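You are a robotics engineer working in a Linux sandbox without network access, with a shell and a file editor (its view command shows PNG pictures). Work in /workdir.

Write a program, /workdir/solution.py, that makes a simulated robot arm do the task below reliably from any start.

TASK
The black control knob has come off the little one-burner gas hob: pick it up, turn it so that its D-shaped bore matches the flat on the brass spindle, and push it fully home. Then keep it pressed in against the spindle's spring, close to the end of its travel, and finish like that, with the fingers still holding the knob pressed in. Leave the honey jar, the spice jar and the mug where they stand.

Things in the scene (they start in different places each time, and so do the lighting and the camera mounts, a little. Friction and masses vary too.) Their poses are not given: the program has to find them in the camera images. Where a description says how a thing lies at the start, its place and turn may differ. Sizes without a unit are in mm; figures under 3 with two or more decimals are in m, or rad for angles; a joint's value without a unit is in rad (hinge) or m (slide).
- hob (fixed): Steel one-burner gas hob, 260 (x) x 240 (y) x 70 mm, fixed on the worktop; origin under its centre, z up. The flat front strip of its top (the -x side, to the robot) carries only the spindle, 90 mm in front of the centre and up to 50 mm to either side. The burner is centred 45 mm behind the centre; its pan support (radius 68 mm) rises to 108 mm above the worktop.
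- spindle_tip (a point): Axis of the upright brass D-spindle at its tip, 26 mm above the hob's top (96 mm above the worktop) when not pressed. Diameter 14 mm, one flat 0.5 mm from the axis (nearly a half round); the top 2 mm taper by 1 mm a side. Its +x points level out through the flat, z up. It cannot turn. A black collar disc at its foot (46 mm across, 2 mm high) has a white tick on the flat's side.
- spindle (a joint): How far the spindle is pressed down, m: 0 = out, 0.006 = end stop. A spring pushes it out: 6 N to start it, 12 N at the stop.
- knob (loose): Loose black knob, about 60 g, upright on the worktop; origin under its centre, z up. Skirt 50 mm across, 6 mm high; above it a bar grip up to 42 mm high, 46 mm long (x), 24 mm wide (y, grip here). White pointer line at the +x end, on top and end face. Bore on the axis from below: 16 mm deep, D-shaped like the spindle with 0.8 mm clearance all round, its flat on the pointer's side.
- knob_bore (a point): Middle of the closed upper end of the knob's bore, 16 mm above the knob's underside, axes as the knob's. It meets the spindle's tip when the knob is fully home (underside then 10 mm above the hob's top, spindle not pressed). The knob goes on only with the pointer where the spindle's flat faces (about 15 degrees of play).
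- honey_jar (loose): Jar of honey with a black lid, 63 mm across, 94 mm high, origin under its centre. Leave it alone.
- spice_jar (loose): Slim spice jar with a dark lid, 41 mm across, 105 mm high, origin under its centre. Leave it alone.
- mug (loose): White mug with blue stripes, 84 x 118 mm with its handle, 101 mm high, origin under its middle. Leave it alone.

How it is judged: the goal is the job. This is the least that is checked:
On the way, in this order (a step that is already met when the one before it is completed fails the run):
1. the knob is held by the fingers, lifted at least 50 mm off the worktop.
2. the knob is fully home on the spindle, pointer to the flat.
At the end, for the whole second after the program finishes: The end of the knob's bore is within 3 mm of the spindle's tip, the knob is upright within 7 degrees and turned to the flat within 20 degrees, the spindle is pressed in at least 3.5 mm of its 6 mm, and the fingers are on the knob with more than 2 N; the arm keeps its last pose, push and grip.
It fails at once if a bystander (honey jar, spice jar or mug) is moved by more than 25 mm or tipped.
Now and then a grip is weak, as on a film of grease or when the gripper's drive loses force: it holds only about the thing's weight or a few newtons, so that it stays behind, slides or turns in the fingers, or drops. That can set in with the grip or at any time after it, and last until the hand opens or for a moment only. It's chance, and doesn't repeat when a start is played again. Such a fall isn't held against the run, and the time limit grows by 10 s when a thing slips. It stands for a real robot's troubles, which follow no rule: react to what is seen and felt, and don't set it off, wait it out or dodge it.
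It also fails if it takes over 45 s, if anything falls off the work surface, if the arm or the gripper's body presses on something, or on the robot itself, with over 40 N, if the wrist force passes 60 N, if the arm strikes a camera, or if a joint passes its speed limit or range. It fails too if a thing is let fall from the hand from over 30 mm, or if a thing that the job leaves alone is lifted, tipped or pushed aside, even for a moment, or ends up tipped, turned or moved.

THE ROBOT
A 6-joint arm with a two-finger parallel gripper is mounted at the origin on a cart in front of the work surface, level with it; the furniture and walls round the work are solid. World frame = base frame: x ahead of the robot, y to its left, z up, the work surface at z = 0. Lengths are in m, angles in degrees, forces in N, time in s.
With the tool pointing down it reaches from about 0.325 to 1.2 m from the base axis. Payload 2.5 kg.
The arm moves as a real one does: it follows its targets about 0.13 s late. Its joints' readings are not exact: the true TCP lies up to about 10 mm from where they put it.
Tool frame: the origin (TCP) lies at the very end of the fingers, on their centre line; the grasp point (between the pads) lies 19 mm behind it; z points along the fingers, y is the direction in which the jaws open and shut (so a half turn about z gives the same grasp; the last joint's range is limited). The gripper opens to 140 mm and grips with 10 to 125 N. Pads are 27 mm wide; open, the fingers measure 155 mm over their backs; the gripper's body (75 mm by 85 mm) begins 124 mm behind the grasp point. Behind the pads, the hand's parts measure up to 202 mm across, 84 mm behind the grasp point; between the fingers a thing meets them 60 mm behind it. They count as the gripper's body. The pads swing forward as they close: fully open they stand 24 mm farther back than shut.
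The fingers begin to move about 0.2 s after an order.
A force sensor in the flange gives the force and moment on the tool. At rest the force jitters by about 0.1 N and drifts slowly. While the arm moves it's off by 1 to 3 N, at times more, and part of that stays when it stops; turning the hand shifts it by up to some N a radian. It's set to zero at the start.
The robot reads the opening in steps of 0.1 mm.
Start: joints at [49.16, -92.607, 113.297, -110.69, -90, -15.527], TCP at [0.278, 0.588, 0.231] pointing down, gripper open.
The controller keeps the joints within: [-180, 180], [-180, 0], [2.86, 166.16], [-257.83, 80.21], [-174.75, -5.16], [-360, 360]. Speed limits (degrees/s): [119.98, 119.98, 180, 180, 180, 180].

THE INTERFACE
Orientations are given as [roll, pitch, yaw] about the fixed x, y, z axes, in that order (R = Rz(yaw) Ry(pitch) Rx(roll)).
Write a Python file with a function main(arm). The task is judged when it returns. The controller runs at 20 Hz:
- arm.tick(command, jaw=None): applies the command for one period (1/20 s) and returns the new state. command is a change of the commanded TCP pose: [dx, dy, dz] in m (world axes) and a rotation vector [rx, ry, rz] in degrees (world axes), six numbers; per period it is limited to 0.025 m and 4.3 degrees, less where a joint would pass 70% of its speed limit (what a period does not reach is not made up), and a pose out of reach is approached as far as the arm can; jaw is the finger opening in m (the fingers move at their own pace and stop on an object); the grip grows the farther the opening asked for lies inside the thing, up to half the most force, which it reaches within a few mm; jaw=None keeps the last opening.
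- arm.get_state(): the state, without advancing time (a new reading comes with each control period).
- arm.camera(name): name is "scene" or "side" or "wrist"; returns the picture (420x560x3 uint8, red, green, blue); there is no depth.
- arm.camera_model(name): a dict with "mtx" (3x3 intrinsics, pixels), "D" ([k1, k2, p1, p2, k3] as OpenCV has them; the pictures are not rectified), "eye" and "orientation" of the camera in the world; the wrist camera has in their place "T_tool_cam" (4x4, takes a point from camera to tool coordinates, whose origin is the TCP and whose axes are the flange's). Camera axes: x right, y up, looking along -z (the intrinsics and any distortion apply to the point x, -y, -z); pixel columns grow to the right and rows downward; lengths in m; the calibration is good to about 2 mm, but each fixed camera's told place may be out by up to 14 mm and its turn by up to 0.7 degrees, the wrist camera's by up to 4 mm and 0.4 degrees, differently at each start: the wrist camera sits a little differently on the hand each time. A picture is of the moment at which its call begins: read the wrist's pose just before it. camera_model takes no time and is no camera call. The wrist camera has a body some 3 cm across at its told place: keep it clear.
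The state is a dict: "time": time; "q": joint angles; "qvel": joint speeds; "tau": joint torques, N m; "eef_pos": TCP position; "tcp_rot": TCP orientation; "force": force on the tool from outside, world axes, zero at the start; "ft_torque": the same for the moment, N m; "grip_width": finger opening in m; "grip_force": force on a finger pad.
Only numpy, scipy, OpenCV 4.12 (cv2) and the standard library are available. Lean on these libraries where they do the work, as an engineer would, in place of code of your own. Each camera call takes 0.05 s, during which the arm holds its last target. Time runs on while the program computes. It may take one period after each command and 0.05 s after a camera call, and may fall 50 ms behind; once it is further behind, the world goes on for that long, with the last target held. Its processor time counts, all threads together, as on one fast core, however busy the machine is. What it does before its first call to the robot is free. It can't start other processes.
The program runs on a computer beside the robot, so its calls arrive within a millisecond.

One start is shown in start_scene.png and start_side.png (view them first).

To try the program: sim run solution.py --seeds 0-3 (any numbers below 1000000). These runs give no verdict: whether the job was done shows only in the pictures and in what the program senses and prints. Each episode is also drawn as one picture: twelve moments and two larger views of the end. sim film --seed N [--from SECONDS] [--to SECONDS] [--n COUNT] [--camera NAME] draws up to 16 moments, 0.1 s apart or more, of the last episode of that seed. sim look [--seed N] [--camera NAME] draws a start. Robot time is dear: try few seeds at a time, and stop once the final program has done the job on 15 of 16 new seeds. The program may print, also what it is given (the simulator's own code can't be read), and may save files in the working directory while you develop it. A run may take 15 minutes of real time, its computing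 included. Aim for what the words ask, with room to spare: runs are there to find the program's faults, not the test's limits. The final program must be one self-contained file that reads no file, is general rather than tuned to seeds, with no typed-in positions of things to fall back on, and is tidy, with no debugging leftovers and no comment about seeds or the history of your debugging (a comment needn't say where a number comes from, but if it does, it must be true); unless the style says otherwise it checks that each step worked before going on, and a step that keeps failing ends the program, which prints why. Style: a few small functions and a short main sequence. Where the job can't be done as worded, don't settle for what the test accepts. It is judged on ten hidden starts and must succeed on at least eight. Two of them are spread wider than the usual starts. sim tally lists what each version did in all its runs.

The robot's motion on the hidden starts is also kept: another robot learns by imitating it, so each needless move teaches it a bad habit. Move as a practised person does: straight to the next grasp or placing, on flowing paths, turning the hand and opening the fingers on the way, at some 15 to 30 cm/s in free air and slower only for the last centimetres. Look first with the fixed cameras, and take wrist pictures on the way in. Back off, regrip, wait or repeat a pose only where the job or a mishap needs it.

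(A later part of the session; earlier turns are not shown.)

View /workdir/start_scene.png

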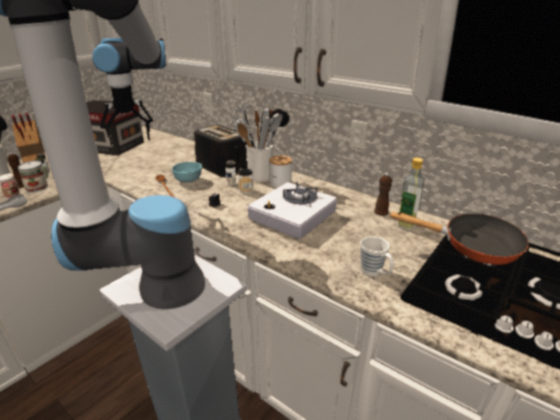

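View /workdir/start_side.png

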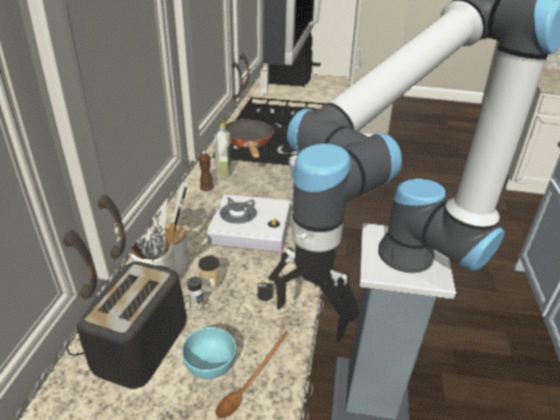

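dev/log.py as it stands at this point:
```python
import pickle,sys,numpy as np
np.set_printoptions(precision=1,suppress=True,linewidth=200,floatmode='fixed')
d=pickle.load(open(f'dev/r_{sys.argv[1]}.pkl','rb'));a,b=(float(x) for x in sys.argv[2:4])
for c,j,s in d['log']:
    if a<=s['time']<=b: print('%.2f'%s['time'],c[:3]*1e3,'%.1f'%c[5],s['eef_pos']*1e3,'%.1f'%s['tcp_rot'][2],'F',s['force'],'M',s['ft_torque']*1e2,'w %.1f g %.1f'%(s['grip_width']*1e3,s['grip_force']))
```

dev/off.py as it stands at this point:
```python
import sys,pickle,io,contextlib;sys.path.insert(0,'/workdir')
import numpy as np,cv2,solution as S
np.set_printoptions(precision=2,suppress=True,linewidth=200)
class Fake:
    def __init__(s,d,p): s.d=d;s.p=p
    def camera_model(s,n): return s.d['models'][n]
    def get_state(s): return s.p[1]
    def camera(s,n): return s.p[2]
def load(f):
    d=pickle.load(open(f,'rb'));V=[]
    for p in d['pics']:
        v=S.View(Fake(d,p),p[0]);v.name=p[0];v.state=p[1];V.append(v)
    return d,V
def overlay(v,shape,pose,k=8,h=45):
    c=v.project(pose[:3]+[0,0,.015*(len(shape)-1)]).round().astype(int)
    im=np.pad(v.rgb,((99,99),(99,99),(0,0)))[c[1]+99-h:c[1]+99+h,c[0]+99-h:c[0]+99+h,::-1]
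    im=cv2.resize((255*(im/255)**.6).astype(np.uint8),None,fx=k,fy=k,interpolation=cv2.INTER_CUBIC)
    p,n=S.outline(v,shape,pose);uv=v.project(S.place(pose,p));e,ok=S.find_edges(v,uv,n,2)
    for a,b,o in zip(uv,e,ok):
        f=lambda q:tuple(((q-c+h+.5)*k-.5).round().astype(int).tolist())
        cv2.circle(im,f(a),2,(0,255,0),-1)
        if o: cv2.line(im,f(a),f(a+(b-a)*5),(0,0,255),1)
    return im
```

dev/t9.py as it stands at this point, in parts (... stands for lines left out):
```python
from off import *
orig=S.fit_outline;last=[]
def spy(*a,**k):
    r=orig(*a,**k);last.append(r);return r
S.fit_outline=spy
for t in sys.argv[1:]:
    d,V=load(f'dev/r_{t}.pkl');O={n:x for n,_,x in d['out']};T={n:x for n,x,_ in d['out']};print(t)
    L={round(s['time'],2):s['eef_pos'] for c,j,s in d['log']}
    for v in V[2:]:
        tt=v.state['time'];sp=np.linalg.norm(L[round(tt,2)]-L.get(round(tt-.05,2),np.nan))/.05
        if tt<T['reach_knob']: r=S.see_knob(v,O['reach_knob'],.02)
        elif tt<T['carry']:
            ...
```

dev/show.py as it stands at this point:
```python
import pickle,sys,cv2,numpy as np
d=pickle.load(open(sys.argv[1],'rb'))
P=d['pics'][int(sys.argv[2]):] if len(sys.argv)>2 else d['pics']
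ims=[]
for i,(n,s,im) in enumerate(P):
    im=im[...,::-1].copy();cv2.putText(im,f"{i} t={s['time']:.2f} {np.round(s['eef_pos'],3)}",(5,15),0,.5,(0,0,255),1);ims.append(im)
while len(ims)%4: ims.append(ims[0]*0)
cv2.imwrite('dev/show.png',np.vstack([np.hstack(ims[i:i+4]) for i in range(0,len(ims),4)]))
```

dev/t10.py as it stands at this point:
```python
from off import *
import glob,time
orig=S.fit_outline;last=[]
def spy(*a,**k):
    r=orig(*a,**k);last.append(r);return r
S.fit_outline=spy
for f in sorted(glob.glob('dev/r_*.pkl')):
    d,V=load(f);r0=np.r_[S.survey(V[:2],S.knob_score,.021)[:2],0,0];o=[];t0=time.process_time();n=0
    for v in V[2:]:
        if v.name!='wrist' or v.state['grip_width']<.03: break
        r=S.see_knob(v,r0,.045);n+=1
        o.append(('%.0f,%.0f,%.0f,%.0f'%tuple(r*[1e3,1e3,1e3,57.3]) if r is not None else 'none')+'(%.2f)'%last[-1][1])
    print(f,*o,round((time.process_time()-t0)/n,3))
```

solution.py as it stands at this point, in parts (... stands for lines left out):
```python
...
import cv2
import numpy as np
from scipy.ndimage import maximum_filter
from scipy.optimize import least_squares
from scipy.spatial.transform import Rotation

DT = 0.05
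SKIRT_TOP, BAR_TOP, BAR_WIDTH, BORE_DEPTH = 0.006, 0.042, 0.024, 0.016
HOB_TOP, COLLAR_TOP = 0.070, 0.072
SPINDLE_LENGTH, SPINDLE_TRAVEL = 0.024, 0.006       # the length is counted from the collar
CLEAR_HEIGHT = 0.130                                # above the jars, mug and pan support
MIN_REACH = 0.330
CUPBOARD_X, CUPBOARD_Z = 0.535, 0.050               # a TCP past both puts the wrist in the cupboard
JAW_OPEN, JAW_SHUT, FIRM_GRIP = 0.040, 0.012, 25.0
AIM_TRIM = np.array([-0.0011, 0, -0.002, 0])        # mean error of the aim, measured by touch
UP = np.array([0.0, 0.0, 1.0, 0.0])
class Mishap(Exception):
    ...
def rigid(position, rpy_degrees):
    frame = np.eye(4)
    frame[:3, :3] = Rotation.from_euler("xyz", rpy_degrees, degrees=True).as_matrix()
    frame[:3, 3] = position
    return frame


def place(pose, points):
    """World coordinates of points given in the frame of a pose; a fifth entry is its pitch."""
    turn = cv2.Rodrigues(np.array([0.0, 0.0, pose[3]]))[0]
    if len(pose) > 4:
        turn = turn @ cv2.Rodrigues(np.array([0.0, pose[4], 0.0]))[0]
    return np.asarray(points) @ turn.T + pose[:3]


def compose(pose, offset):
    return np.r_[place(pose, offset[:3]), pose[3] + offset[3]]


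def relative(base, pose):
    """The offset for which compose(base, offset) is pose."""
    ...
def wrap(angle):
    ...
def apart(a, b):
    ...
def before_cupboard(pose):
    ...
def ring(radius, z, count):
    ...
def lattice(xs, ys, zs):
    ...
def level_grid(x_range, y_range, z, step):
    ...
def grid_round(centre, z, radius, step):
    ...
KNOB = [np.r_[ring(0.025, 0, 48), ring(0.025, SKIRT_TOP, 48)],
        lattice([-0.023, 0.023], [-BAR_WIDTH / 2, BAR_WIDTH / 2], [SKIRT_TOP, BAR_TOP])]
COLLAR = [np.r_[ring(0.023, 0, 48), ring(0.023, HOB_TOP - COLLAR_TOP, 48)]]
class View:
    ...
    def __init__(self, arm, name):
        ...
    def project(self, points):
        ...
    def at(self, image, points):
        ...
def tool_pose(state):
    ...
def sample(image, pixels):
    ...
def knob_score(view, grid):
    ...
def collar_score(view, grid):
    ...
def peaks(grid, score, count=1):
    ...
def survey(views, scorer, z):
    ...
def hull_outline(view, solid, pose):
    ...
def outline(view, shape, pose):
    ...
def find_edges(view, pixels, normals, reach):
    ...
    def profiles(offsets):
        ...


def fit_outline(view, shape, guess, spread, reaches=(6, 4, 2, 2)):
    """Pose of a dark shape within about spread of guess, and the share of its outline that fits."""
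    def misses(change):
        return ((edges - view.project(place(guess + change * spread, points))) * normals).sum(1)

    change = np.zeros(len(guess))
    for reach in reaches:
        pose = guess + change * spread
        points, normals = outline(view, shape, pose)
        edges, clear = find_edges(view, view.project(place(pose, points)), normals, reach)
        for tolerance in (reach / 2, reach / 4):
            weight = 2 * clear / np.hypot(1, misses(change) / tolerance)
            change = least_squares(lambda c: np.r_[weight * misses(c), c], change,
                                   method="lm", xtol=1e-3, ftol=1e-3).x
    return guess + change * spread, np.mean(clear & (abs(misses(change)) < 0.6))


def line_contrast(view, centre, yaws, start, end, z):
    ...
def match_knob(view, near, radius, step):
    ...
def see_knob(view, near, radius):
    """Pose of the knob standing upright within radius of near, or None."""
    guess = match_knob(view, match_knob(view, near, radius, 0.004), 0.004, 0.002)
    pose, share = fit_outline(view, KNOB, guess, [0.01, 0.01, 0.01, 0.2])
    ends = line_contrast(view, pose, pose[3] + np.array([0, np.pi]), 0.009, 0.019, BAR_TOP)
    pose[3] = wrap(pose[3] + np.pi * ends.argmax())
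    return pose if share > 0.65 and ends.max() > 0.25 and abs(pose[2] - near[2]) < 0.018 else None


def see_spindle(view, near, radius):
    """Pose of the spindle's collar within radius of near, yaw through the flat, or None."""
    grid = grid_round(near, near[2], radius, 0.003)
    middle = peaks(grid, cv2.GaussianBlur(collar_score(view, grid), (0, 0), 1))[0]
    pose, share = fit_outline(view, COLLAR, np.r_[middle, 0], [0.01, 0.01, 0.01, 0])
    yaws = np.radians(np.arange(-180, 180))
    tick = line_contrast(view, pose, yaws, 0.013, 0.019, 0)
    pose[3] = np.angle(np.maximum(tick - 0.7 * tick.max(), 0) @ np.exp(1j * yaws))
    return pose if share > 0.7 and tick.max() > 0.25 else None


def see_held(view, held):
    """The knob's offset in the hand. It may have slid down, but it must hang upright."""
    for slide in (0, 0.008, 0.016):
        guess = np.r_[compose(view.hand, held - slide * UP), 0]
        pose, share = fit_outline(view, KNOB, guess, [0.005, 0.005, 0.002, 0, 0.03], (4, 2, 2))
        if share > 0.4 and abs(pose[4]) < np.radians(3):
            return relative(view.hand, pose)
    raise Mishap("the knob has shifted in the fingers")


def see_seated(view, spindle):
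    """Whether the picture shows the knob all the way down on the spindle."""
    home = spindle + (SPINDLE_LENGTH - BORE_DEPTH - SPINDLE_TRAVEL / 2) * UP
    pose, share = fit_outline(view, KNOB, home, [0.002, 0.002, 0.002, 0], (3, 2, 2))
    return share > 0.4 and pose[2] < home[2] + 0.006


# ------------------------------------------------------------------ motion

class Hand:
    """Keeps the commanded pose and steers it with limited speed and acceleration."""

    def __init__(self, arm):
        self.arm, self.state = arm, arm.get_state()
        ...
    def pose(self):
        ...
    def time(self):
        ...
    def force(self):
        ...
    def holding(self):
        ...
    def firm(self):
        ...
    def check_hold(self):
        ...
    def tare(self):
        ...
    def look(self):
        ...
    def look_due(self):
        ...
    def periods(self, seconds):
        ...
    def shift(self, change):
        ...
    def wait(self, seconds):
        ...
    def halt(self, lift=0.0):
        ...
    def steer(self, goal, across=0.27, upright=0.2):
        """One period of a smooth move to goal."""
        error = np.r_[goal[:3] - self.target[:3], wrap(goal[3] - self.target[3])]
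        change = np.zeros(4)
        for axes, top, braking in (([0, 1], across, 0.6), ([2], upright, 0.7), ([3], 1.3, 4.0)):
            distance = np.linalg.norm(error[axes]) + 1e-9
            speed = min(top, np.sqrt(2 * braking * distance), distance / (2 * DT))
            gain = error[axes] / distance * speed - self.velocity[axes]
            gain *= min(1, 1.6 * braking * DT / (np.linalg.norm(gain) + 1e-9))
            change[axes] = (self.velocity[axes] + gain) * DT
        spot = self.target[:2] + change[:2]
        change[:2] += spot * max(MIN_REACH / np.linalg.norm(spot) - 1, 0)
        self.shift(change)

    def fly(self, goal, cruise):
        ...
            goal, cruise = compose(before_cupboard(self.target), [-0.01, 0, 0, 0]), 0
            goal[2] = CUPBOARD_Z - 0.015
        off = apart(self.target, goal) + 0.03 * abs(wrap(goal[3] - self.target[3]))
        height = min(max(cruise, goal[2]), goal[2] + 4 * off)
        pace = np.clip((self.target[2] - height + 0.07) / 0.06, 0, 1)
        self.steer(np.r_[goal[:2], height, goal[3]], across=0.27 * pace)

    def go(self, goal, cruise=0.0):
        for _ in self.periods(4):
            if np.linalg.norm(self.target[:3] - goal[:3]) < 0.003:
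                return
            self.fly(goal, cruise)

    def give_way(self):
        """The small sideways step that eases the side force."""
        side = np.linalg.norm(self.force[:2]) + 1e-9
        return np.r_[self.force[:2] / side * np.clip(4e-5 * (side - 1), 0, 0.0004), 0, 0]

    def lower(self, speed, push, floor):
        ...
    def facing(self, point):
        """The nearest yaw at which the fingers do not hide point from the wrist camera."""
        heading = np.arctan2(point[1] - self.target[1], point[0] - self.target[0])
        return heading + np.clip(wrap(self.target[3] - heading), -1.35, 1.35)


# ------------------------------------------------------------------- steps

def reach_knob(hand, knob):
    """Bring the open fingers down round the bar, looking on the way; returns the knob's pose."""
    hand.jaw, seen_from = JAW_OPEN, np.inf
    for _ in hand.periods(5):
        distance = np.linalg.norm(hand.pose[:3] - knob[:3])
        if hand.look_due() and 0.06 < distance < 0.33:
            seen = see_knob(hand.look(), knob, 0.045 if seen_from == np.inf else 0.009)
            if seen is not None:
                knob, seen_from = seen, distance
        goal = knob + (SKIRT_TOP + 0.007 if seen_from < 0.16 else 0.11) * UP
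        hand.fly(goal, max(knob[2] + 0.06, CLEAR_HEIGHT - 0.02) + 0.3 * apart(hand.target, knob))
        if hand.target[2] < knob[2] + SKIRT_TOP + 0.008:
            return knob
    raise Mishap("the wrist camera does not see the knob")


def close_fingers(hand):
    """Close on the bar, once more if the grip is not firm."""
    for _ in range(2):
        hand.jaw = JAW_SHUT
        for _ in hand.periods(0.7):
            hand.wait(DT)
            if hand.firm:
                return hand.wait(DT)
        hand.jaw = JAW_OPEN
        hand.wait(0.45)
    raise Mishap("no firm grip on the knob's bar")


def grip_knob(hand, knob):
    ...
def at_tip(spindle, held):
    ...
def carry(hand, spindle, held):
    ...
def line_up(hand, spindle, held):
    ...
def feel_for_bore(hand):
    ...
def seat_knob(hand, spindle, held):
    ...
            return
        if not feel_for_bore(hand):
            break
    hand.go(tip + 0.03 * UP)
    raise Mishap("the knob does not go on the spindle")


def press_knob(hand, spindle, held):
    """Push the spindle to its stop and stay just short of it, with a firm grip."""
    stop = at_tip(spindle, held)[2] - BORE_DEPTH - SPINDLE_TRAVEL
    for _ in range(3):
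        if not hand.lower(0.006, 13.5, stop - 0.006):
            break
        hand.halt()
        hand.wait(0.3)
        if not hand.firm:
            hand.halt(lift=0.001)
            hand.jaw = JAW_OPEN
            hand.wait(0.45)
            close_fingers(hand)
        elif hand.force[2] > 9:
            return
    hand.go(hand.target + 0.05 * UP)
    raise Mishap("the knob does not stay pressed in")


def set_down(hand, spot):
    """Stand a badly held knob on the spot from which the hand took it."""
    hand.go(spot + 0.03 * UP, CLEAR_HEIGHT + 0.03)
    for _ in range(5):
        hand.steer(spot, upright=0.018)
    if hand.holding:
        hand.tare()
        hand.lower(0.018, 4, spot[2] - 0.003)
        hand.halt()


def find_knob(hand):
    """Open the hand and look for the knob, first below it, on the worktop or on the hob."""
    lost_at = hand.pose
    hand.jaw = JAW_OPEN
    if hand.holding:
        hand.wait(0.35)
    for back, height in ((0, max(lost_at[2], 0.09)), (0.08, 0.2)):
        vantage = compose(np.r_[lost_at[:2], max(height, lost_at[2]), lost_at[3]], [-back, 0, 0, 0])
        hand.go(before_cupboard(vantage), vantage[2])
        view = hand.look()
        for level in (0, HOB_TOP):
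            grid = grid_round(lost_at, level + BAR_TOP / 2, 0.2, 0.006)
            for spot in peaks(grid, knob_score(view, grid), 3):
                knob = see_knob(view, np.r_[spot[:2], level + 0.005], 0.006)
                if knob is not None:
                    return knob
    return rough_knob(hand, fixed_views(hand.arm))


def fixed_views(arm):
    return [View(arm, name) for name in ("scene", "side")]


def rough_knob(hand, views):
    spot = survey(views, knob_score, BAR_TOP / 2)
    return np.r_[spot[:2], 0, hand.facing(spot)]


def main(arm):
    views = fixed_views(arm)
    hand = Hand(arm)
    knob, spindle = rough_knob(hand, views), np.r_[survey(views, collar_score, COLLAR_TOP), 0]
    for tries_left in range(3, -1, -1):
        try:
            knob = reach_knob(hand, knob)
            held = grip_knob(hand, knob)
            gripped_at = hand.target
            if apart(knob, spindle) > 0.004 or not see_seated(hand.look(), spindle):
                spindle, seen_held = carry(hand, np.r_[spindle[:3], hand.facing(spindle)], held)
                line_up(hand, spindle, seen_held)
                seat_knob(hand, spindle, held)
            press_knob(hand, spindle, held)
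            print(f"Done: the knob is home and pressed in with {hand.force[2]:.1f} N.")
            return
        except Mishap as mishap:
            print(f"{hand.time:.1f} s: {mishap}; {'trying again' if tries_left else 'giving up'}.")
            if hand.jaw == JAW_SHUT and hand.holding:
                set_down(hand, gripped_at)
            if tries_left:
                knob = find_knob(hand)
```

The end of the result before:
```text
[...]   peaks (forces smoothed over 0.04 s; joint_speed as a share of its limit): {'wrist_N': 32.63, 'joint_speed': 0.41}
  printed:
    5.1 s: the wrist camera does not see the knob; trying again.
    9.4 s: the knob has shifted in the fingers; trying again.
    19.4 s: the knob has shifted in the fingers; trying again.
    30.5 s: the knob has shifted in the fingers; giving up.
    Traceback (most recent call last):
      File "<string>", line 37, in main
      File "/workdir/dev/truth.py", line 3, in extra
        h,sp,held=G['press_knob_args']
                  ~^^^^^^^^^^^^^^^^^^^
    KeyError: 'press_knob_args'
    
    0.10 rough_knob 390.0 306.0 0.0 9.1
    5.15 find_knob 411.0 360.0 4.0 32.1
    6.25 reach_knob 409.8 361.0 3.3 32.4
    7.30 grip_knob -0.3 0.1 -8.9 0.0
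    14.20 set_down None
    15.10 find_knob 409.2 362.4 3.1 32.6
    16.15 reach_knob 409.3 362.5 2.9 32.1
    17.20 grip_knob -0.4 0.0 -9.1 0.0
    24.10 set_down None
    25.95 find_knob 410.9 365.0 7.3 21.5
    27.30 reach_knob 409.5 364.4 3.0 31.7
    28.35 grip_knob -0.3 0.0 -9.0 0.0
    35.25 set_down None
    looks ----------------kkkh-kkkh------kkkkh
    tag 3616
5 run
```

```bash
cd /workdir; python3 - <<'E'
import pickle,cv2,numpy as np
ims=[]
for t,ix in(('3616',[0,1,5,12,21,22,26,27]),('4826',[7,8,9,10])):
    d=pickle.load(open(f'dev/r_{t}.pkl','rb'))
    print([(i,round(p[1]['time'],2)) for i,p in enumerate(d['pics'])])
    for i in ix:
        n,s,im=d['pics'][i];im=im[...,::-1].copy();cv2.putText(im,f"{i} t={s['time']:.2f} {np.round(s['eef_pos'],3)}",(5,15),0,.5,(0,0,255),1);ims.append(im)
cv2.imwrite('dev/show.png',np.vstack([np.hstack(ims[i:i+4]) for i in range(0,len(ims),4)]))
E
python3 dev/log.py 4826 3.0 5.8;python3 dev/log.py 3616 9.3 14.3 | awk 'NR%4==0'
```

View /workdir/dev/show.png

```text
[(0, 0.0), (1, 0.05), (2, 0.5), (3, 0.8), (4, 1.1), (5, 1.4), (6, 1.7), (7, 2.0), (8, 2.3), (9, 2.6), (10, 2.9), (11, 3.2), (12, 3.5), (13, 3.8), (14, 4.1), (15, 4.4), (16, 4.7), (17, 5.0), (18, 5.1), (19, 5.4), (20, 5.7), (21, 7.85), (22, 9.45), (23, 15.05), (24, 15.35), (25, 15.65), (26, 17.75), (27, 19.35), (28, 24.95), (29, 25.9), (30, 26.2), (31, 26.5), (32, 26.8), (33, 28.9), (34, 30.5)]
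[(0, 0.0), (1, 0.05), (2, 0.7), (3, 1.0), (4, 1.3), (5, 1.6), (6, 1.9), (7, 2.2), (8, 4.2), (9, 4.5), (10, 4.8), (11, 5.1), (12, 7.25), (13, 8.05), (14, 8.35), (15, 8.9), (16, 9.3), (17, 11.8)]
3.00 [-0.0  0.0 -0.6] 0.0 [432.0 250.7  13.8] 16.8 F [-0.2 -0.2 -0.0] M [-2.7 -0.4  0.5] w 40.0 g 0.0
3.05 [-0.0  0.0 -0.6] 0.0 [432.0 250.7  13.2] 16.8 F [-0.5 -0.2  0.1] M [-2.8  0.2 -0.4] w 40.0 g 0.0
3.10 [-0.0  0.0 -0.6] 0.0 [432.0 250.7  12.6] 16.8 F [-0.2 -0.3  0.2] M [-2.5 -0.5  1.0] w 40.0 g 0.0
3.15 [-0.0 -0.0 -0.6] 0.0 [432.0 250.7  12.0] 16.8 F [-0.4 -0.1  0.2] M [-3.2 -1.0  0.4] w 40.0 g 0.0
3.20 [-0.0  0.0 -0.6] 0.0 [432.0 250.7  11.4] 16.8 F [-0.4 -0.1 -0.1] M [-2.0 -0.0  0.2] w 40.0 g 0.0
3.25 [-0.0  0.0 -0.6] 0.0 [432.0 250.7  10.8] 16.8 F [-0.4  0.0  0.2] M [-3.2 -0.5 -0.1] w 40.0 g 0.0
3.30 [-0.0  0.0 -0.6] 0.0 [432.1 250.8  10.4] 16.8 F [-3.0 -0.7 15.3] M [-42.7  92.3  -1.3] w 40.0 g 7.8
3.35 [0.0 0.0 2.8] 0.0 [432.8 250.9  10.3] 16.8 F [-3.7 -0.6 21.1] M [-48.5 118.1  -1.5] w 40.0 g 10.5
3.40 [0.0 0.0 0.0] 0.0 [432.7 250.9  10.6] 16.8 F [0.9 0.1 0.7] M [ -4.4 -19.7   0.5] w 40.0 g 0.3
3.45 [0.0 0.0 0.0] 0.0 [432.2 250.8  11.0] 16.8 F [-0.3 -0.4  0.0] M [-1.5  2.4 -2.1] w 40.0 g 0.0
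3.50 [0.0 0.0 0.0] 0.0 [432.1 250.8  11.3] 16.8 F [-0.3 -0.4  0.0] M [-2.3  0.5 -0.7] w 40.0 g 0.0
3.55 [0.0 0.0 0.0] 0.0 [432.0 250.8  11.5] 16.8 F [-0.1  0.1  0.1] M [-1.2 -1.5  0.7] w 40.0 g 0.0
3.60 [0.0 0.0 0.0] 0.0 [432.0 250.8  11.6] 16.8 F [-0.1  0.0 -0.2] M [-2.1 -0.6 -0.1] w 30.1 g 0.0
3.65 [0.0 0.0 0.0] 0.0 [432.4 250.8  11.9] 16.8 F [0.9 1.1 0.9] M [ 15.1 -14.2  -1.3] w 22.2 g 60.9
3.70 [0.0 0.0 0.0] 0.0 [432.3 250.8  11.9] 16.8 F [0.4 0.4 2.2] M [  4.1 -16.3  -0.5] w 22.2 g 61.2
3.75 [0.0 0.0 2.8] -0.9 [432.3 250.8  12.0] 16.8 F [ 0.5  0.4 -0.3] M [  1.7 -16.7  -1.1] w 22.2 g 61.0
3.80 [0.0 0.0 5.6] -1.8 [431.9 250.7  12.6] 16.5 F [ 0.1  0.0 -2.2] M [-3.7  0.2  1.3] w 22.2 g 61.4
3.85 [0.0 0.0 8.4] -2.8 [431.6 250.7  15.0] 15.6 F [-0.5 -0.1 -2.7] M [-2.4 -1.1  0.1] w 22.8 g 44.2
3.90 [ 0.0  0.0 10.0] -3.7 [431.5 250.6  19.8] 13.9 F [-0.7  0.0 -2.5] M [-1.4 -2.2  0.5] w 23.7 g 9.8
3.95 [ 0.0  0.0 10.0] -3.7 [431.5 250.6  27.0] 11.4 F [ 0.4 -0.6 -1.7] M [ 0.7 -4.3  1.9] w 23.8 g 6.6
4.00 [ 0.0  0.0 10.0] -3.7 [431.7 250.7  35.7] 8.3 F [ 1.0 -0.3 -1.4] M [-1.0 -3.3 -1.3] w 23.8 g 4.8
4.05 [ 0.0  0.0 10.0] -3.7 [431.9 250.7  45.2] 4.9 F [ 0.8  0.4 -0.8] M [ 0.2 -2.9  0.3] w 23.8 g 3.0
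4.10 [ 0.0  0.0 10.0] -3.7 [432.1 250.8  55.1] 1.3 F [-0.3  0.1 -0.4] M [-2.0 -2.2  0.2] w 13.8 g 0.0
4.15 [0.0 0.0 7.2] -2.8 [432.2 250.8  65.0] -2.4 F [ 0.1 -0.8 -0.2] M [-0.3 -2.0  1.6] w 12.1 g 0.0
4.20 [0.0 0.0 4.4] -1.9 [432.3 250.8  74.2] -5.8 F [-0.4 -0.1  1.0] M [-1.3 -0.6  0.0] w 12.1 g 0.0
4.30 [-1.6  1.3  7.2] -1.0 [432.6 250.9  86.6] -10.4 F [ 0.8 -0.9  0.4] M [ -2.9 -13.3   0.2] w 12.1 g 0.0
4.35 [-0.8  0.7  8.2] -1.9 [431.8 251.2  90.7] -11.6 F [-0.2 -0.3 -1.0] M [-4.9 -2.2  1.6] w 21.9 g 0.0
4.40 [-0.4  0.3  5.6] -2.8 [430.7 251.8  96.3] -12.9 F [-0.5 -0.3 -0.4] M [-1.3  0.7  1.6] w 34.4 g 0.0
4.45 [-0.2  0.2  2.8] -3.7 [430.0 252.4 102.6] -14.8 F [-0.3 -1.0  0.5] M [0.2 1.6 1.2] w 39.8 g 0.0
4.50 [-0.1  0.1  1.4] -3.7 [429.7 252.8 108.0] -17.4 F [-0.1 -0.7  1.2] M [ 0.0 -0.1  1.6] w 40.0 g 0.0
4.60 [ 0.1  0.5 -1.4] -2.8 [429.3 253.3 113.8] -22.9 F [-0.7 -0.5  0.7] M [-3.0 -0.8  0.9] w 40.0 g 0.0
4.65 [ 0.1  0.3 -4.2] -1.9 [429.3 253.5 114.3] -25.0 F [-0.5  0.0  1.0] M [-2.1  0.5  1.3] w 40.0 g 0.0
4.70 [ 0.0  0.1 -7.0] -1.0 [429.4 253.8 113.0] -27.0 F [-1.8  0.3  0.9] M [-1.8 -0.6  0.0] w 40.0 g 0.0
4.75 [ 0.0  0.1 -6.2] -0.1 [429.5 254.1 109.4] -28.8 F [-1.0 -0.4  1.5] M [-2.1 -1.0  1.4] w 40.0 g 0.0
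4.80 [ 0.0  0.0 -3.4] 0.9 [429.5 254.2 104.3] -29.8 F [-0.5 -0.2 -0.2] M [-0.7 -2.9 -0.8] w 40.0 g 0.0
4.90 [ 0.4  0.4 -1.6] 1.8 [428.9 254.2  95.7] -30.0 F [-0.8 -0.3 -1.1] M [-3.5  3.3  0.7] w 40.0 g 0.0
4.95 [ 0.2  0.2 -3.7] 2.7 [429.0 254.4  93.6] -29.4 F [-0.6 -0.5  0.5] M [-2.1  1.3  0.2] w 40.0 g 0.0
5.00 [ 0.1  0.1 -5.2] 3.6 [429.4 254.6  91.4] -28.0 F [-0.5 -0.2  0.8] M [-0.2  0.2  1.1] w 40.0 g 0.0
5.05 [ 0.0  0.0 -6.6] 3.7 [429.7 254.8  88.1] -25.6 F [-0.2 -0.2  1.1] M [-2.8  2.0  0.2] w 40.0 g 0.0
5.10 [ 0.0  0.0 -7.2] 3.7 [429.9 255.0  83.4] -22.5 F [-0.2 -0.2  0.7] M [-0.1 -1.6  0.7] w 40.0 g 0.0
5.20 [-0.2 -0.2 -5.5] 3.7 [429.7 255.0  72.8] -16.7 F [-0.7 -0.2 -1.0] M [-3.0  5.0  1.6] w 40.0 g 0.0
5.25 [-0.1 -0.1 -7.1] 3.7 [429.7 255.0  68.9] -14.3 F [ 0.1 -0.1  1.2] M [-2.1  1.1  0.1] w 40.0 g 0.0
5.30 [-0.1 -0.0 -7.4] 3.7 [429.8 254.9  64.0] -11.3 F [-0.3 -0.6  0.7] M [-1.0 -1.1 -0.4] w 40.0 g 0.0
5.35 [-0.0 -0.0 -7.5] 3.0 [429.8 254.9  57.9] -8.0 F [-0.5 -0.6  0.5] M [-2.0 -1.6 -0.0] w 40.0 g 0.0
5.40 [-0.0 -0.0 -7.3] 2.4 [429.7 254.8  51.0] -4.7 F [-0.5 -0.5  0.7] M [-1.5 -0.2  0.5] w 40.0 g 0.0
5.45 [-0.0 -0.0 -6.5] 1.5 [429.7 254.8  43.8] -1.7 F [-0.3 -0.3  0.1] M [-2.9 -1.0  1.0] w 40.0 g 0.0
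5.50 [-0.0 -0.0 -4.8] 0.6 [429.5 254.7  36.7] 0.7 F [-0.4 -0.9  0.7] M [-3.4 -1.4  1.1] w 40.0 g 0.0
5.55 [-0.0 -0.0 -3.0] 0.3 [429.4 254.7  30.4] 2.4 F [-0.4 -0.2 -0.4] M [-2.7  0.6 -0.1] w 40.0 g 0.0
5.60 [-0.0 -0.0 -1.8] 0.1 [429.3 254.7  25.3] 3.4 F [-0.1 -0.6 -0.8] M [-2.5 -1.0 -0.2] w 40.0 g 0.0
5.65 [-0.0 -0.0 -1.1] 0.1 [429.2 254.6  21.6] 4.0 F [-0.8  0.1 -0.7] M [-2.7  0.6 -1.4] w 40.0 g 0.0
5.70 [-0.0 -0.0 -0.6] 0.0 [429.1 254.6  19.1] 4.4 F [-0.4 -0.5 -0.3] M [-1.9  0.5  1.3] w 40.0 g 0.0
5.75 [-0.0 -0.0 -0.6] 0.0 [429.2 254.6  17.6] 4.6 F [-0.6 -0.4 -0.0] M [-2.6 -0.1  1.4] w 40.0 g 0.0
5.80 [-0.0 -0.0 -0.6] 0.0 [429.2 254.6  16.6] 4.7 F [-0.1 -0.2 -0.2] M [-2.2 -0.3  1.4] w 40.0 g 0.0
9.45 [ -0.8 -13.5   0.0] -0.0 [387.5 -31.5 138.9] -12.8 F [ 1.4  0.6 -0.4] M [-3.4  0.1  0.8] w 22.2 g 60.9
9.70 [-0.2 -3.9  3.5] 3.7 [384.2 -78.8 146.4] -10.0 F [ 1.8 -0.4 -1.9] M [-19.8   1.8   2.0] w 22.2 g 60.9
9.90 [0.3 5.7 0.2] 3.7 [383.7 -92.0 158.5] 2.6 F [ 1.0 -1.3 -0.9] M [-31.5   1.1   1.4] w 22.2 g 60.9
10.10 [ 0.8 13.5  0.0] 3.4 [385.2 -67.5 159.9] 17.4 F [ 1.0 -0.6  0.1] M [-24.7   1.1   0.4] w 22.2 g 60.9
10.30 [ 0.8 13.5  0.0] 0.5 [388.3 -17.0 159.9] 29.1 F [ 0.6  0.1 -0.5] M [-3.2 -1.5  1.4] w 22.2 g 60.9
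10.50 [ 0.8 13.5  0.0] 0.0 [391.4  36.8 160.0] 32.1 F [ 0.4  0.2 -1.1] M [-3.7 -1.2 -0.3] w 22.2 g 60.9
10.70 [ 0.8 13.5  0.0] 0.0 [394.5  90.6 160.0] 32.4 F [ 0.5  0.3 -0.6] M [-1.9 -0.4  0.3] w 22.2 g 60.9
10.90 [ 0.8 13.5  0.0] 0.0 [397.6 144.5 160.0] 32.4 F [-0.4 -0.1  0.3] M [-2.4 -1.0 -0.3] w 22.2 g 60.9
11.10 [ 0.8 13.5  0.0] 0.0 [400.7 198.3 160.1] 32.4 F [ 1.2 -0.1 -0.9] M [-2.3 -0.8 -0.1] w 22.2 g 60.9
11.30 [ 0.8 13.5  0.0] 0.0 [403.9 252.2 160.1] 32.4 F [ 0.3  0.3 -1.0] M [-1.1 -0.5 -0.5] w 22.2 g 60.9
11.50 [ 0.6 10.7  0.0] 0.0 [406.9 305.7 160.1] 32.4 F [ 0.3  0.9 -0.7] M [ 9.9 -1.7  0.4] w 22.2 g 60.9
11.70 [  0.2   3.0 -10.0] 0.0 [409.6 346.4 151.9] 32.4 F [1.1 2.1 1.3] M [20.1 -1.6 -0.4] w 22.2 g 60.9
11.90 [  0.0   0.1 -10.0] 0.0 [410.0 359.7 116.4] 32.4 F [ 1.3  0.6 -0.4] M [ 5.3 -1.4  0.2] w 22.2 g 60.9
12.10 [ 0.0  0.0 -8.6] 0.0 [410.0 361.0  76.4] 32.4 F [-0.2 -0.5  0.0] M [-0.6 -1.6 -0.1] w 22.2 g 60.9
12.30 [ 0.0  0.0 -0.9] 0.0 [409.4 360.8  47.5] 32.4 F [ 0.6  0.6 -2.1] M [-1.7 -0.2 -0.3] w 22.2 g 60.9
12.50 [ 0.0 -0.0 -0.9] 0.0 [409.7 361.0  41.4] 32.4 F [ 0.7  0.3 -0.4] M [-0.2 -2.4  0.4] w 22.2 g 60.9
12.70 [ 0.0 -0.0 -0.9] 0.0 [409.8 361.0  37.8] 32.4 F [ 0.9  0.2 -0.5] M [-0.7 -1.0  0.3] w 22.2 g 60.9
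12.90 [ 0.0  0.0 -0.9] 0.0 [409.8 361.0  34.2] 32.4 F [ 0.8  0.6 -0.4] M [-1.4 -1.3  0.5] w 22.2 g 60.9
13.10 [ 0.0 -0.0 -0.9] 0.0 [409.8 361.0  30.6] 32.4 F [ 0.4  0.4 -0.2] M [-0.6 -1.0  0.2] w 22.2 g 60.9
13.30 [ 0.0  0.0 -0.9] 0.0 [409.8 361.0  27.0] 32.4 F [ 0.8  0.3 -0.2] M [-0.9 -2.8  1.0] w 22.2 g 60.9
13.50 [-0.0 -0.0 -0.9] 0.0 [409.8 361.0  23.4] 32.4 F [ 0.5  0.4 -0.4] M [-0.9 -2.5  0.3] w 22.2 g 60.9
13.70 [-0.0  0.0 -0.9] 0.0 [409.8 361.0  19.8] 32.4 F [ 0.5  0.1 -0.5] M [-0.8 -1.3 -0.4] w 22.2 g 60.9
13.90 [ 0.0  0.0 -0.9] 0.0 [409.8 361.0  16.2] 32.4 F [ 0.8  0.2 -0.2] M [-1.5 -1.9  0.2] w 22.2 g 60.9
14.10 [ 0.0 -0.0 -0.9] 0.0 [409.8 361.0  12.6] 32.4 F [ 0.5  0.1 -0.1] M [-0.7 -1.0 -1.0] w 22.2 g 60.9
14.30 [0.0 0.0 0.0] 0.0 [410.7 361.4  12.2] 32.4 F [1.8 0.4 4.1] M [ 10.4 -26.6  -0.2] w 22.2 g 61.4
```

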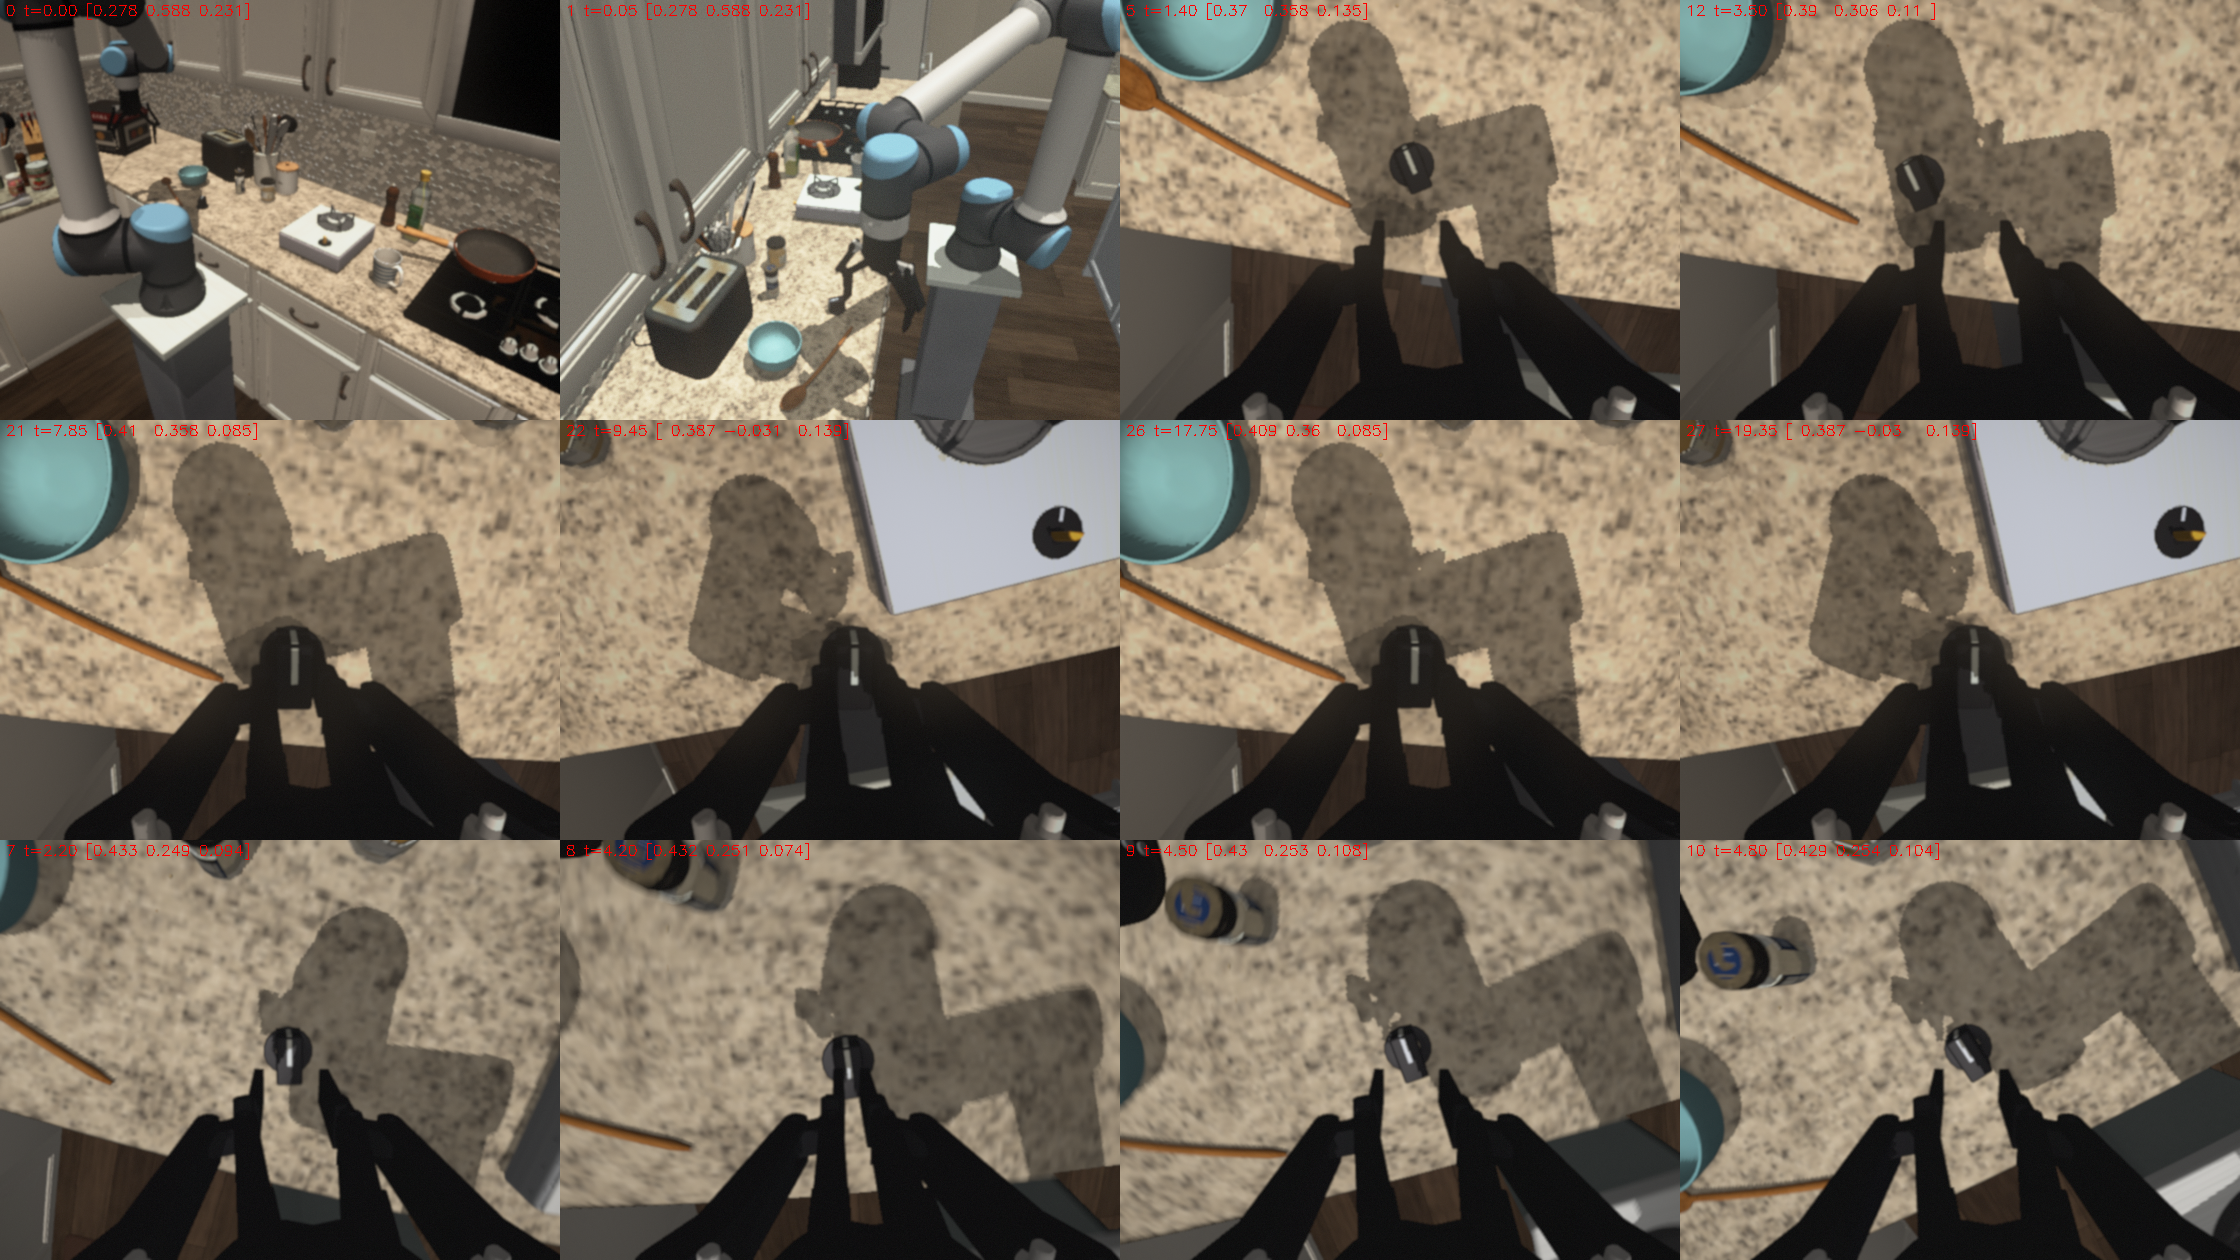

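```bash
cd /workdir; cat > dev/t12.py <<'E'
from off import *
o=[]
for t,ix,held in(('3616',[21,22,27],[-.0003,0,-.0089,0]),('3678',[7,8,10],[-.0003,0,-.0054,0]),('9060',[7,11],[-.0003,0,-.0067,0])):
  d,V=load(f'dev/r_{t}.pkl')
  for i in ix:
    v=V[i];g=np.r_[S.compose(v.hand,np.array(held)),0]
    p,s=S.fit_outline(v,S.KNOB,g,[.005,.005,.002,0,.03],(4,2,2));print(t,i,S.relative(v.hand,p)*1e3,np.degrees(p[4]).round(1),round(s,2))
    xs=np.arange(-.012,.0,.001);c=[S.line_contrast(v,p,p[3:4],x,x,.042)[0] for x in xs];print(np.array(c))
    o.append(overlay(v,S.KNOB,p[:4],5,50))
cv2.imwrite('dev/show.png',np.vstack([np.hstack(o[i:i+4]) for i in range(0,8,4)]))
E
python3 dev/t12.py
```

View /workdir/dev/show.png

```text
3616 21 [-0.54  1.1  -8.56  0.  ] 0.0 0.51
[-0.01  0.02 -0.01 -0.08 -0.04  0.02  0.06  0.58  0.95  1.07  1.04  1.05]
3616 22 [-0.32  1.09 -7.78  0.  ] -0.5 0.33
[-0.02  0.   -0.01  0.05  0.05  0.04  0.2   0.9   1.33  1.41  1.46  1.42]
3616 27 [ 0.53  1.1  -7.71  0.  ] -0.6 0.32
[-0.   -0.02  0.01  0.04  0.08  0.02  0.18  0.84  1.3   1.42  1.43  1.38]
3678 7 [-0.66  1.04 -6.51  0.  ] 0.7 0.52
[-0.01 -0.03 -0.07 -0.05 -0.06 -0.01  0.04  0.38  0.75  0.88  0.88  0.9 ]
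3678 8 [-1.24  1.2  -8.34  0.  ] 2.0 0.59
[-0.05 -0.06 -0.01  0.02  0.01 -0.11 -0.09 -0.    0.29  0.66  0.84  0.85]
3678 10 [-0.66  1.51 -7.38  0.  ] 1.9 0.49
[ 0.03 -0.04 -0.03  0.01  0.02 -0.08  0.01  0.01  0.3   0.7   0.81  0.81]
9060 7 [ 0.75  0.59 -7.46  0.  ] 0.2 0.6
[ 0.01 -0.04 -0.06 -0.12 -0.22 -0.08  0.08  0.38  0.72  0.86  0.86  0.88]
9060 11 [ 0.64  0.57 -7.05  0.  ] 0.6 0.44
[-0.08 -0.05 -0.02 -0.    0.03 -0.03  0.02  0.24  0.68  0.86  0.93  0.91]
```

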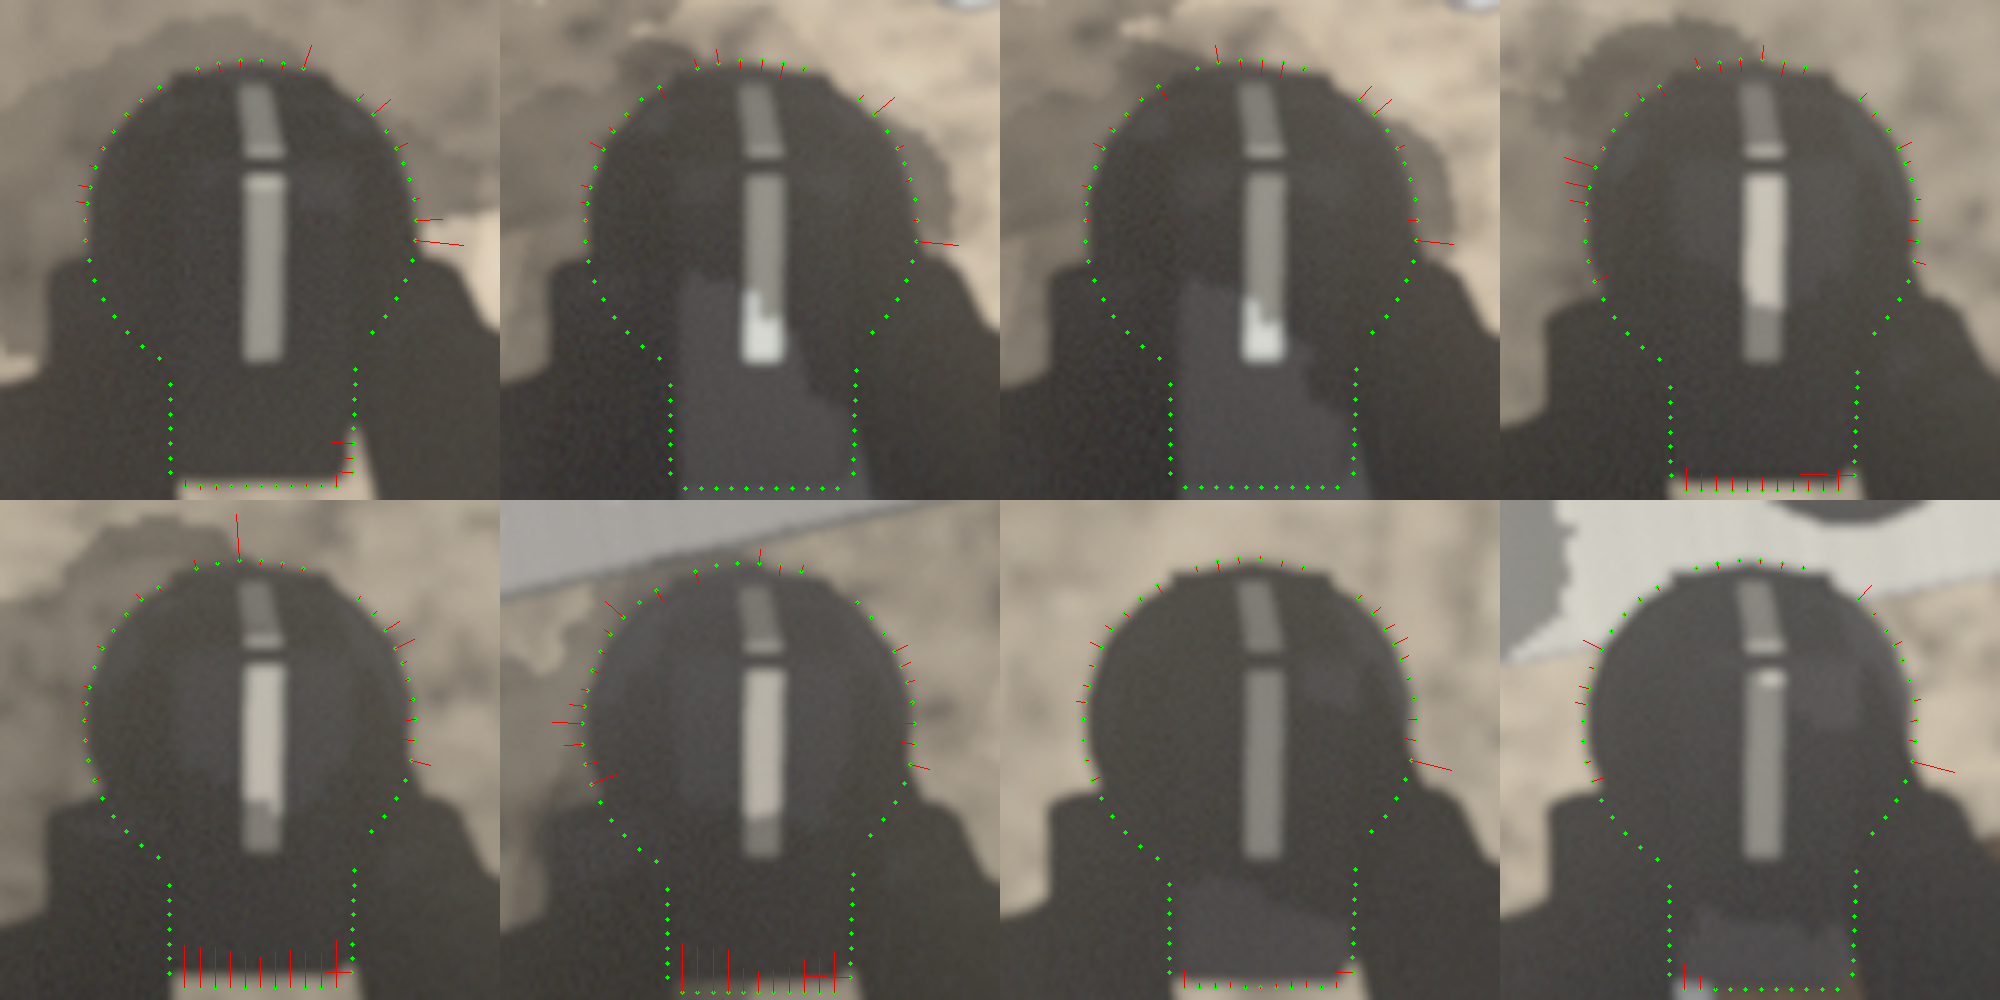

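```bash
cd /workdir; python3 - <<'E'
s=open('solution.py').read()
def rep(a,b,new):
    global s
    i=s.index(a);j=s.index(b,i);s=s[:i]+new+s[j:]
def sub(a,b):
    global s
    assert a in s,a
    s=s.replace(a,b)
rep('def place','def compose','''def place(pose, points):
    """World coordinates of points given in the frame of a pose."""
    c, s = np.cos(pose[3]), np.sin(pose[3])
    return np.asarray(points) @ np.array([[c, s, 0], [-s, c, 0], [0, 0, 1]]) + pose[:3]


''')
sub("change = np.zeros(len(guess))","change = np.zeros(4)")
sub("HOB_TOP, COLLAR_TOP =","POINTER_TAIL = -0.005                               # x at which the line on the bar's top ends\nHOB_TOP, COLLAR_TOP =")
sub("ends.max() > 0.25 and","np.ptp(ends) > 0.25 and")
sub('def see_spindle','''def search_knob(view, centre, level):
    """Pose of the first dark spot in a wide area that proves to be the knob, or None."""
    grid = grid_round(centre, level + BAR_TOP / 2, 0.2, 0.006)
    for spot in peaks(grid, knob_score(view, grid), 3):
        knob = see_knob(view, np.r_[spot[:2], level], 0.02)
        if knob is not None:
            return knob
    return None


def see_spindle''')
rep('def see_held','# ------------------------------------------------------------------ motion','''def see_gripped(view, guess):
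    """Pose of the knob between the fingers, or None if it is not upright and near guess.

    The fingers hide much of the outline. A tilt shows as a shift of the pointer's tail.
    """
    pose, share = fit_outline(view, KNOB, guess, [0.005, 0.005, 0.002, 0], (4, 2, 2))
    on, off = (line_contrast(view, pose, pose[3:], x, x, BAR_TOP)[0]
               for x in (POINTER_TAIL + 0.0025, POINTER_TAIL - 0.0025))
    return pose if share > 0.22 and on > 0.25 > off else None


def see_held(view, held):
    """The knob's offset in the hand. It may have slid down, but it must hang upright."""
    for slide in (0, 0.008, 0.016):
        pose = see_gripped(view, compose(view.hand, held - slide * UP))
        if pose is not None:
            return relative(view.hand, pose)
    raise Mishap("the knob has shifted in the fingers")


def see_seated(view, spindle):
    """Whether the picture shows the gripped knob all the way down on the spindle."""
    home = spindle + (SPINDLE_LENGTH - BORE_DEPTH - SPINDLE_TRAVEL / 2) * UP
    pose = see_gripped(view, np.r_[home[:3], view.hand[3]])
    return pose is not None and pose[2] < home[2] + 0.006


''')
rep('    def go(self','    def give_way','''    def at(self, goal):
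        return np.linalg.norm(self.target[:3] - goal[:3]) < 0.003

    def go(self, goal):
        for _ in self.periods(3):
            if self.at(goal):
                return
            self.fly(goal, goal[2])

''')
rep('def reach_knob','def close_fingers','''def reach_knob(hand, knob):
    """Bring the open fingers down round the bar, looking on the way; returns the knob's pose."""
    hand.jaw, seen_from, misses = JAW_OPEN, np.inf, 0
    for _ in hand.periods(5):
        distance = np.linalg.norm(hand.pose[:3] - knob[:3])
        turned = abs(wrap(knob[3] - hand.target[3])) < 0.3
        if hand.look_due() and turned and 0.06 < distance < 0.3:
            view = hand.look()
            seen = see_knob(view, knob, 0.04 if seen_from == np.inf else 0.008)
            if seen is None and seen_from == np.inf:
                seen = search_knob(view, knob, knob[2])
            if seen is not None:
                knob, seen_from = seen, np.linalg.norm(view.hand[:3] - seen[:3])
            elif distance < 0.16 and (misses := misses + 1) > 3:
                break
        goal = knob + (SKIRT_TOP + 0.007 if seen_from < 0.16 else 0.11) * UP
        hand.fly(goal, max(knob[2] + 0.06, CLEAR_HEIGHT - 0.02) + 0.3 * apart(hand.target, knob))
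        if hand.target[2] < knob[2] + SKIRT_TOP + 0.008:
            return knob
    raise Mishap("the wrist camera does not see the knob")


''')
rep('def set_down','def fixed_views','''def set_down(hand, spot):
    """Stand a badly held knob on the spot from which the hand took it."""
    above = spot + 0.03 * UP
    for _ in hand.periods(5):
        if hand.at(above) or not hand.holding:
            break
        hand.fly(above, CLEAR_HEIGHT + 0.03)
    if hand.holding:
        for _ in range(4):
            hand.steer(spot, upright=0.018)
        hand.tare()
        hand.lower(0.018, 4, spot[2] - 0.003)
    hand.halt()


def find_knob(hand):
    """Open the hand and look for the knob, first below it, on the worktop or on the hob."""
    lost_at = hand.pose
    hand.jaw = JAW_OPEN
    if hand.holding:
        hand.wait(0.35)
    for back, height in ((0, lost_at[2] + 0.05), (0.08, 0.2)):
        vantage = np.r_[place(lost_at, [-back, 0, 0])[:2], max(height, 0.1), lost_at[3]]
        hand.go(before_cupboard(vantage))
        hand.wait(0.1)
        view = hand.look()
        for level in (0, HOB_TOP):
            knob = search_knob(view, lost_at, level + 0.005)
            if knob is not None:
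                return knob
    return rough_knob(hand, fixed_views(hand.arm))


''')
open('solution.py','w').write(s)
E
cat > dev/t13.py <<'E'
from off import *
import glob
for f in sorted(glob.glob('dev/r_*.pkl')):
    d,V=load(f)
    if 'out' not in d: continue
    O={};T={}
    for n,t,x in d['out']: O.setdefault(n,x);T.setdefault(n,t)
    k=O['reach_knob'];a=''
    for v in V[2:]:
        if v.name=='wrist' and v.state['time']<T['reach_knob']:
            r=S.search_knob(v,k+[.05,-.05,0,0],0);a+='-' if r is None else 'k' if S.apart(r,k)<.012 and abs(S.wrap(r[3]-k[3]))<.2 else 'X'
    b=[]
    for v in V[2:]:
        if v.name=='wrist' and .02<v.state['grip_width']<.025 and v.hand[2]>.07:
            if v.state['time']>=T.get('press_knob',99)-.01:
                sp=O['carry'][0] if isinstance(O['carry'],tuple) else O['carry'];b.append([S.see_seated(v,sp-z*S.UP) for z in(0,.008,.012,.016)]);continue
            try: b.append('%.1f,%.1f,%.1f'%tuple(S.see_held(v,O['grip_knob'])[:3]*1e3))
            except S.Mishap: b.append('FAIL')
    print(f,a,'%.1f'%(O['grip_knob'][2]*1e3),*b)
E
OMP_NUM_THREADS=1 python3 dev/t13.py
```

```text
dev/r_0104.pkl -kkkk -8.5 0.4,-0.1,-8.5 0.4,-0.1,-8.6 0.4,-0.1,-8.5 0.4,-0.1,-8.6 0.5,-0.1,-8.3 [np.True_, np.True_, np.False_, np.False_]
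dev/r_1318.pkl kkkkk -8.3 0.4,0.2,-7.4 0.5,0.2,-7.4 0.2,0.2,-7.9 0.3,0.2,-7.8 [np.True_, np.True_, np.False_, np.False_]
dev/r_3616.pkl kkkkkkkkkkkkkkkkkkk -8.9 -0.6,1.1,-8.6 -0.4,1.1,-7.8 0.4,1.1,-8.6 0.5,1.1,-7.7 0.4,1.1,-8.3 0.5,1.1,-7.3
dev/r_3678.pkl -kkkk -5.4 -0.7,1.0,-7.2 -1.4,1.2,-10.3 -1.3,1.3,-10.1 -0.8,1.4,-9.3 [np.True_, np.True_, np.True_, np.False_]
dev/r_4678.pkl kkkkkk -12.6 -0.5,-1.1,-11.2 -0.2,-1.1,-10.7 -0.3,-1.1,-10.6 -0.4,-1.1,-11.1 [np.True_, np.True_, np.False_, np.False_]
dev/r_4826.pkl Xkkkkk -9.4 -1.9,1.7,-8.3 -1.8,1.7,-8.7 -1.8,1.7,-8.4 -1.7,1.8,-8.1 -1.8,1.7,-8.2 [np.True_, np.True_, np.True_, np.False_]
dev/r_5840.pkl kkkkk -11.3 0.0,3.4,-11.2 -0.1,3.4,-11.7 -0.2,3.4,-11.6 0.5,3.4,-10.6 -0.0,3.4,-11.6 [np.True_, np.True_, np.False_, np.False_]
dev/r_6898.pkl kkkkk -5.0 -0.9,-1.7,-7.6 -0.5,-1.9,-6.8 -0.7,-1.8,-7.2 -0.6,-1.8,-6.9 [np.True_, np.True_, np.False_, np.False_]
dev/r_9060.pkl kkkkk -6.7 0.7,0.6,-7.7 0.7,0.5,-7.6 0.6,0.5,-8.1 0.6,0.5,-7.7 0.6,0.6,-7.5 [np.True_, np.True_, np.True_, np.False_]
```

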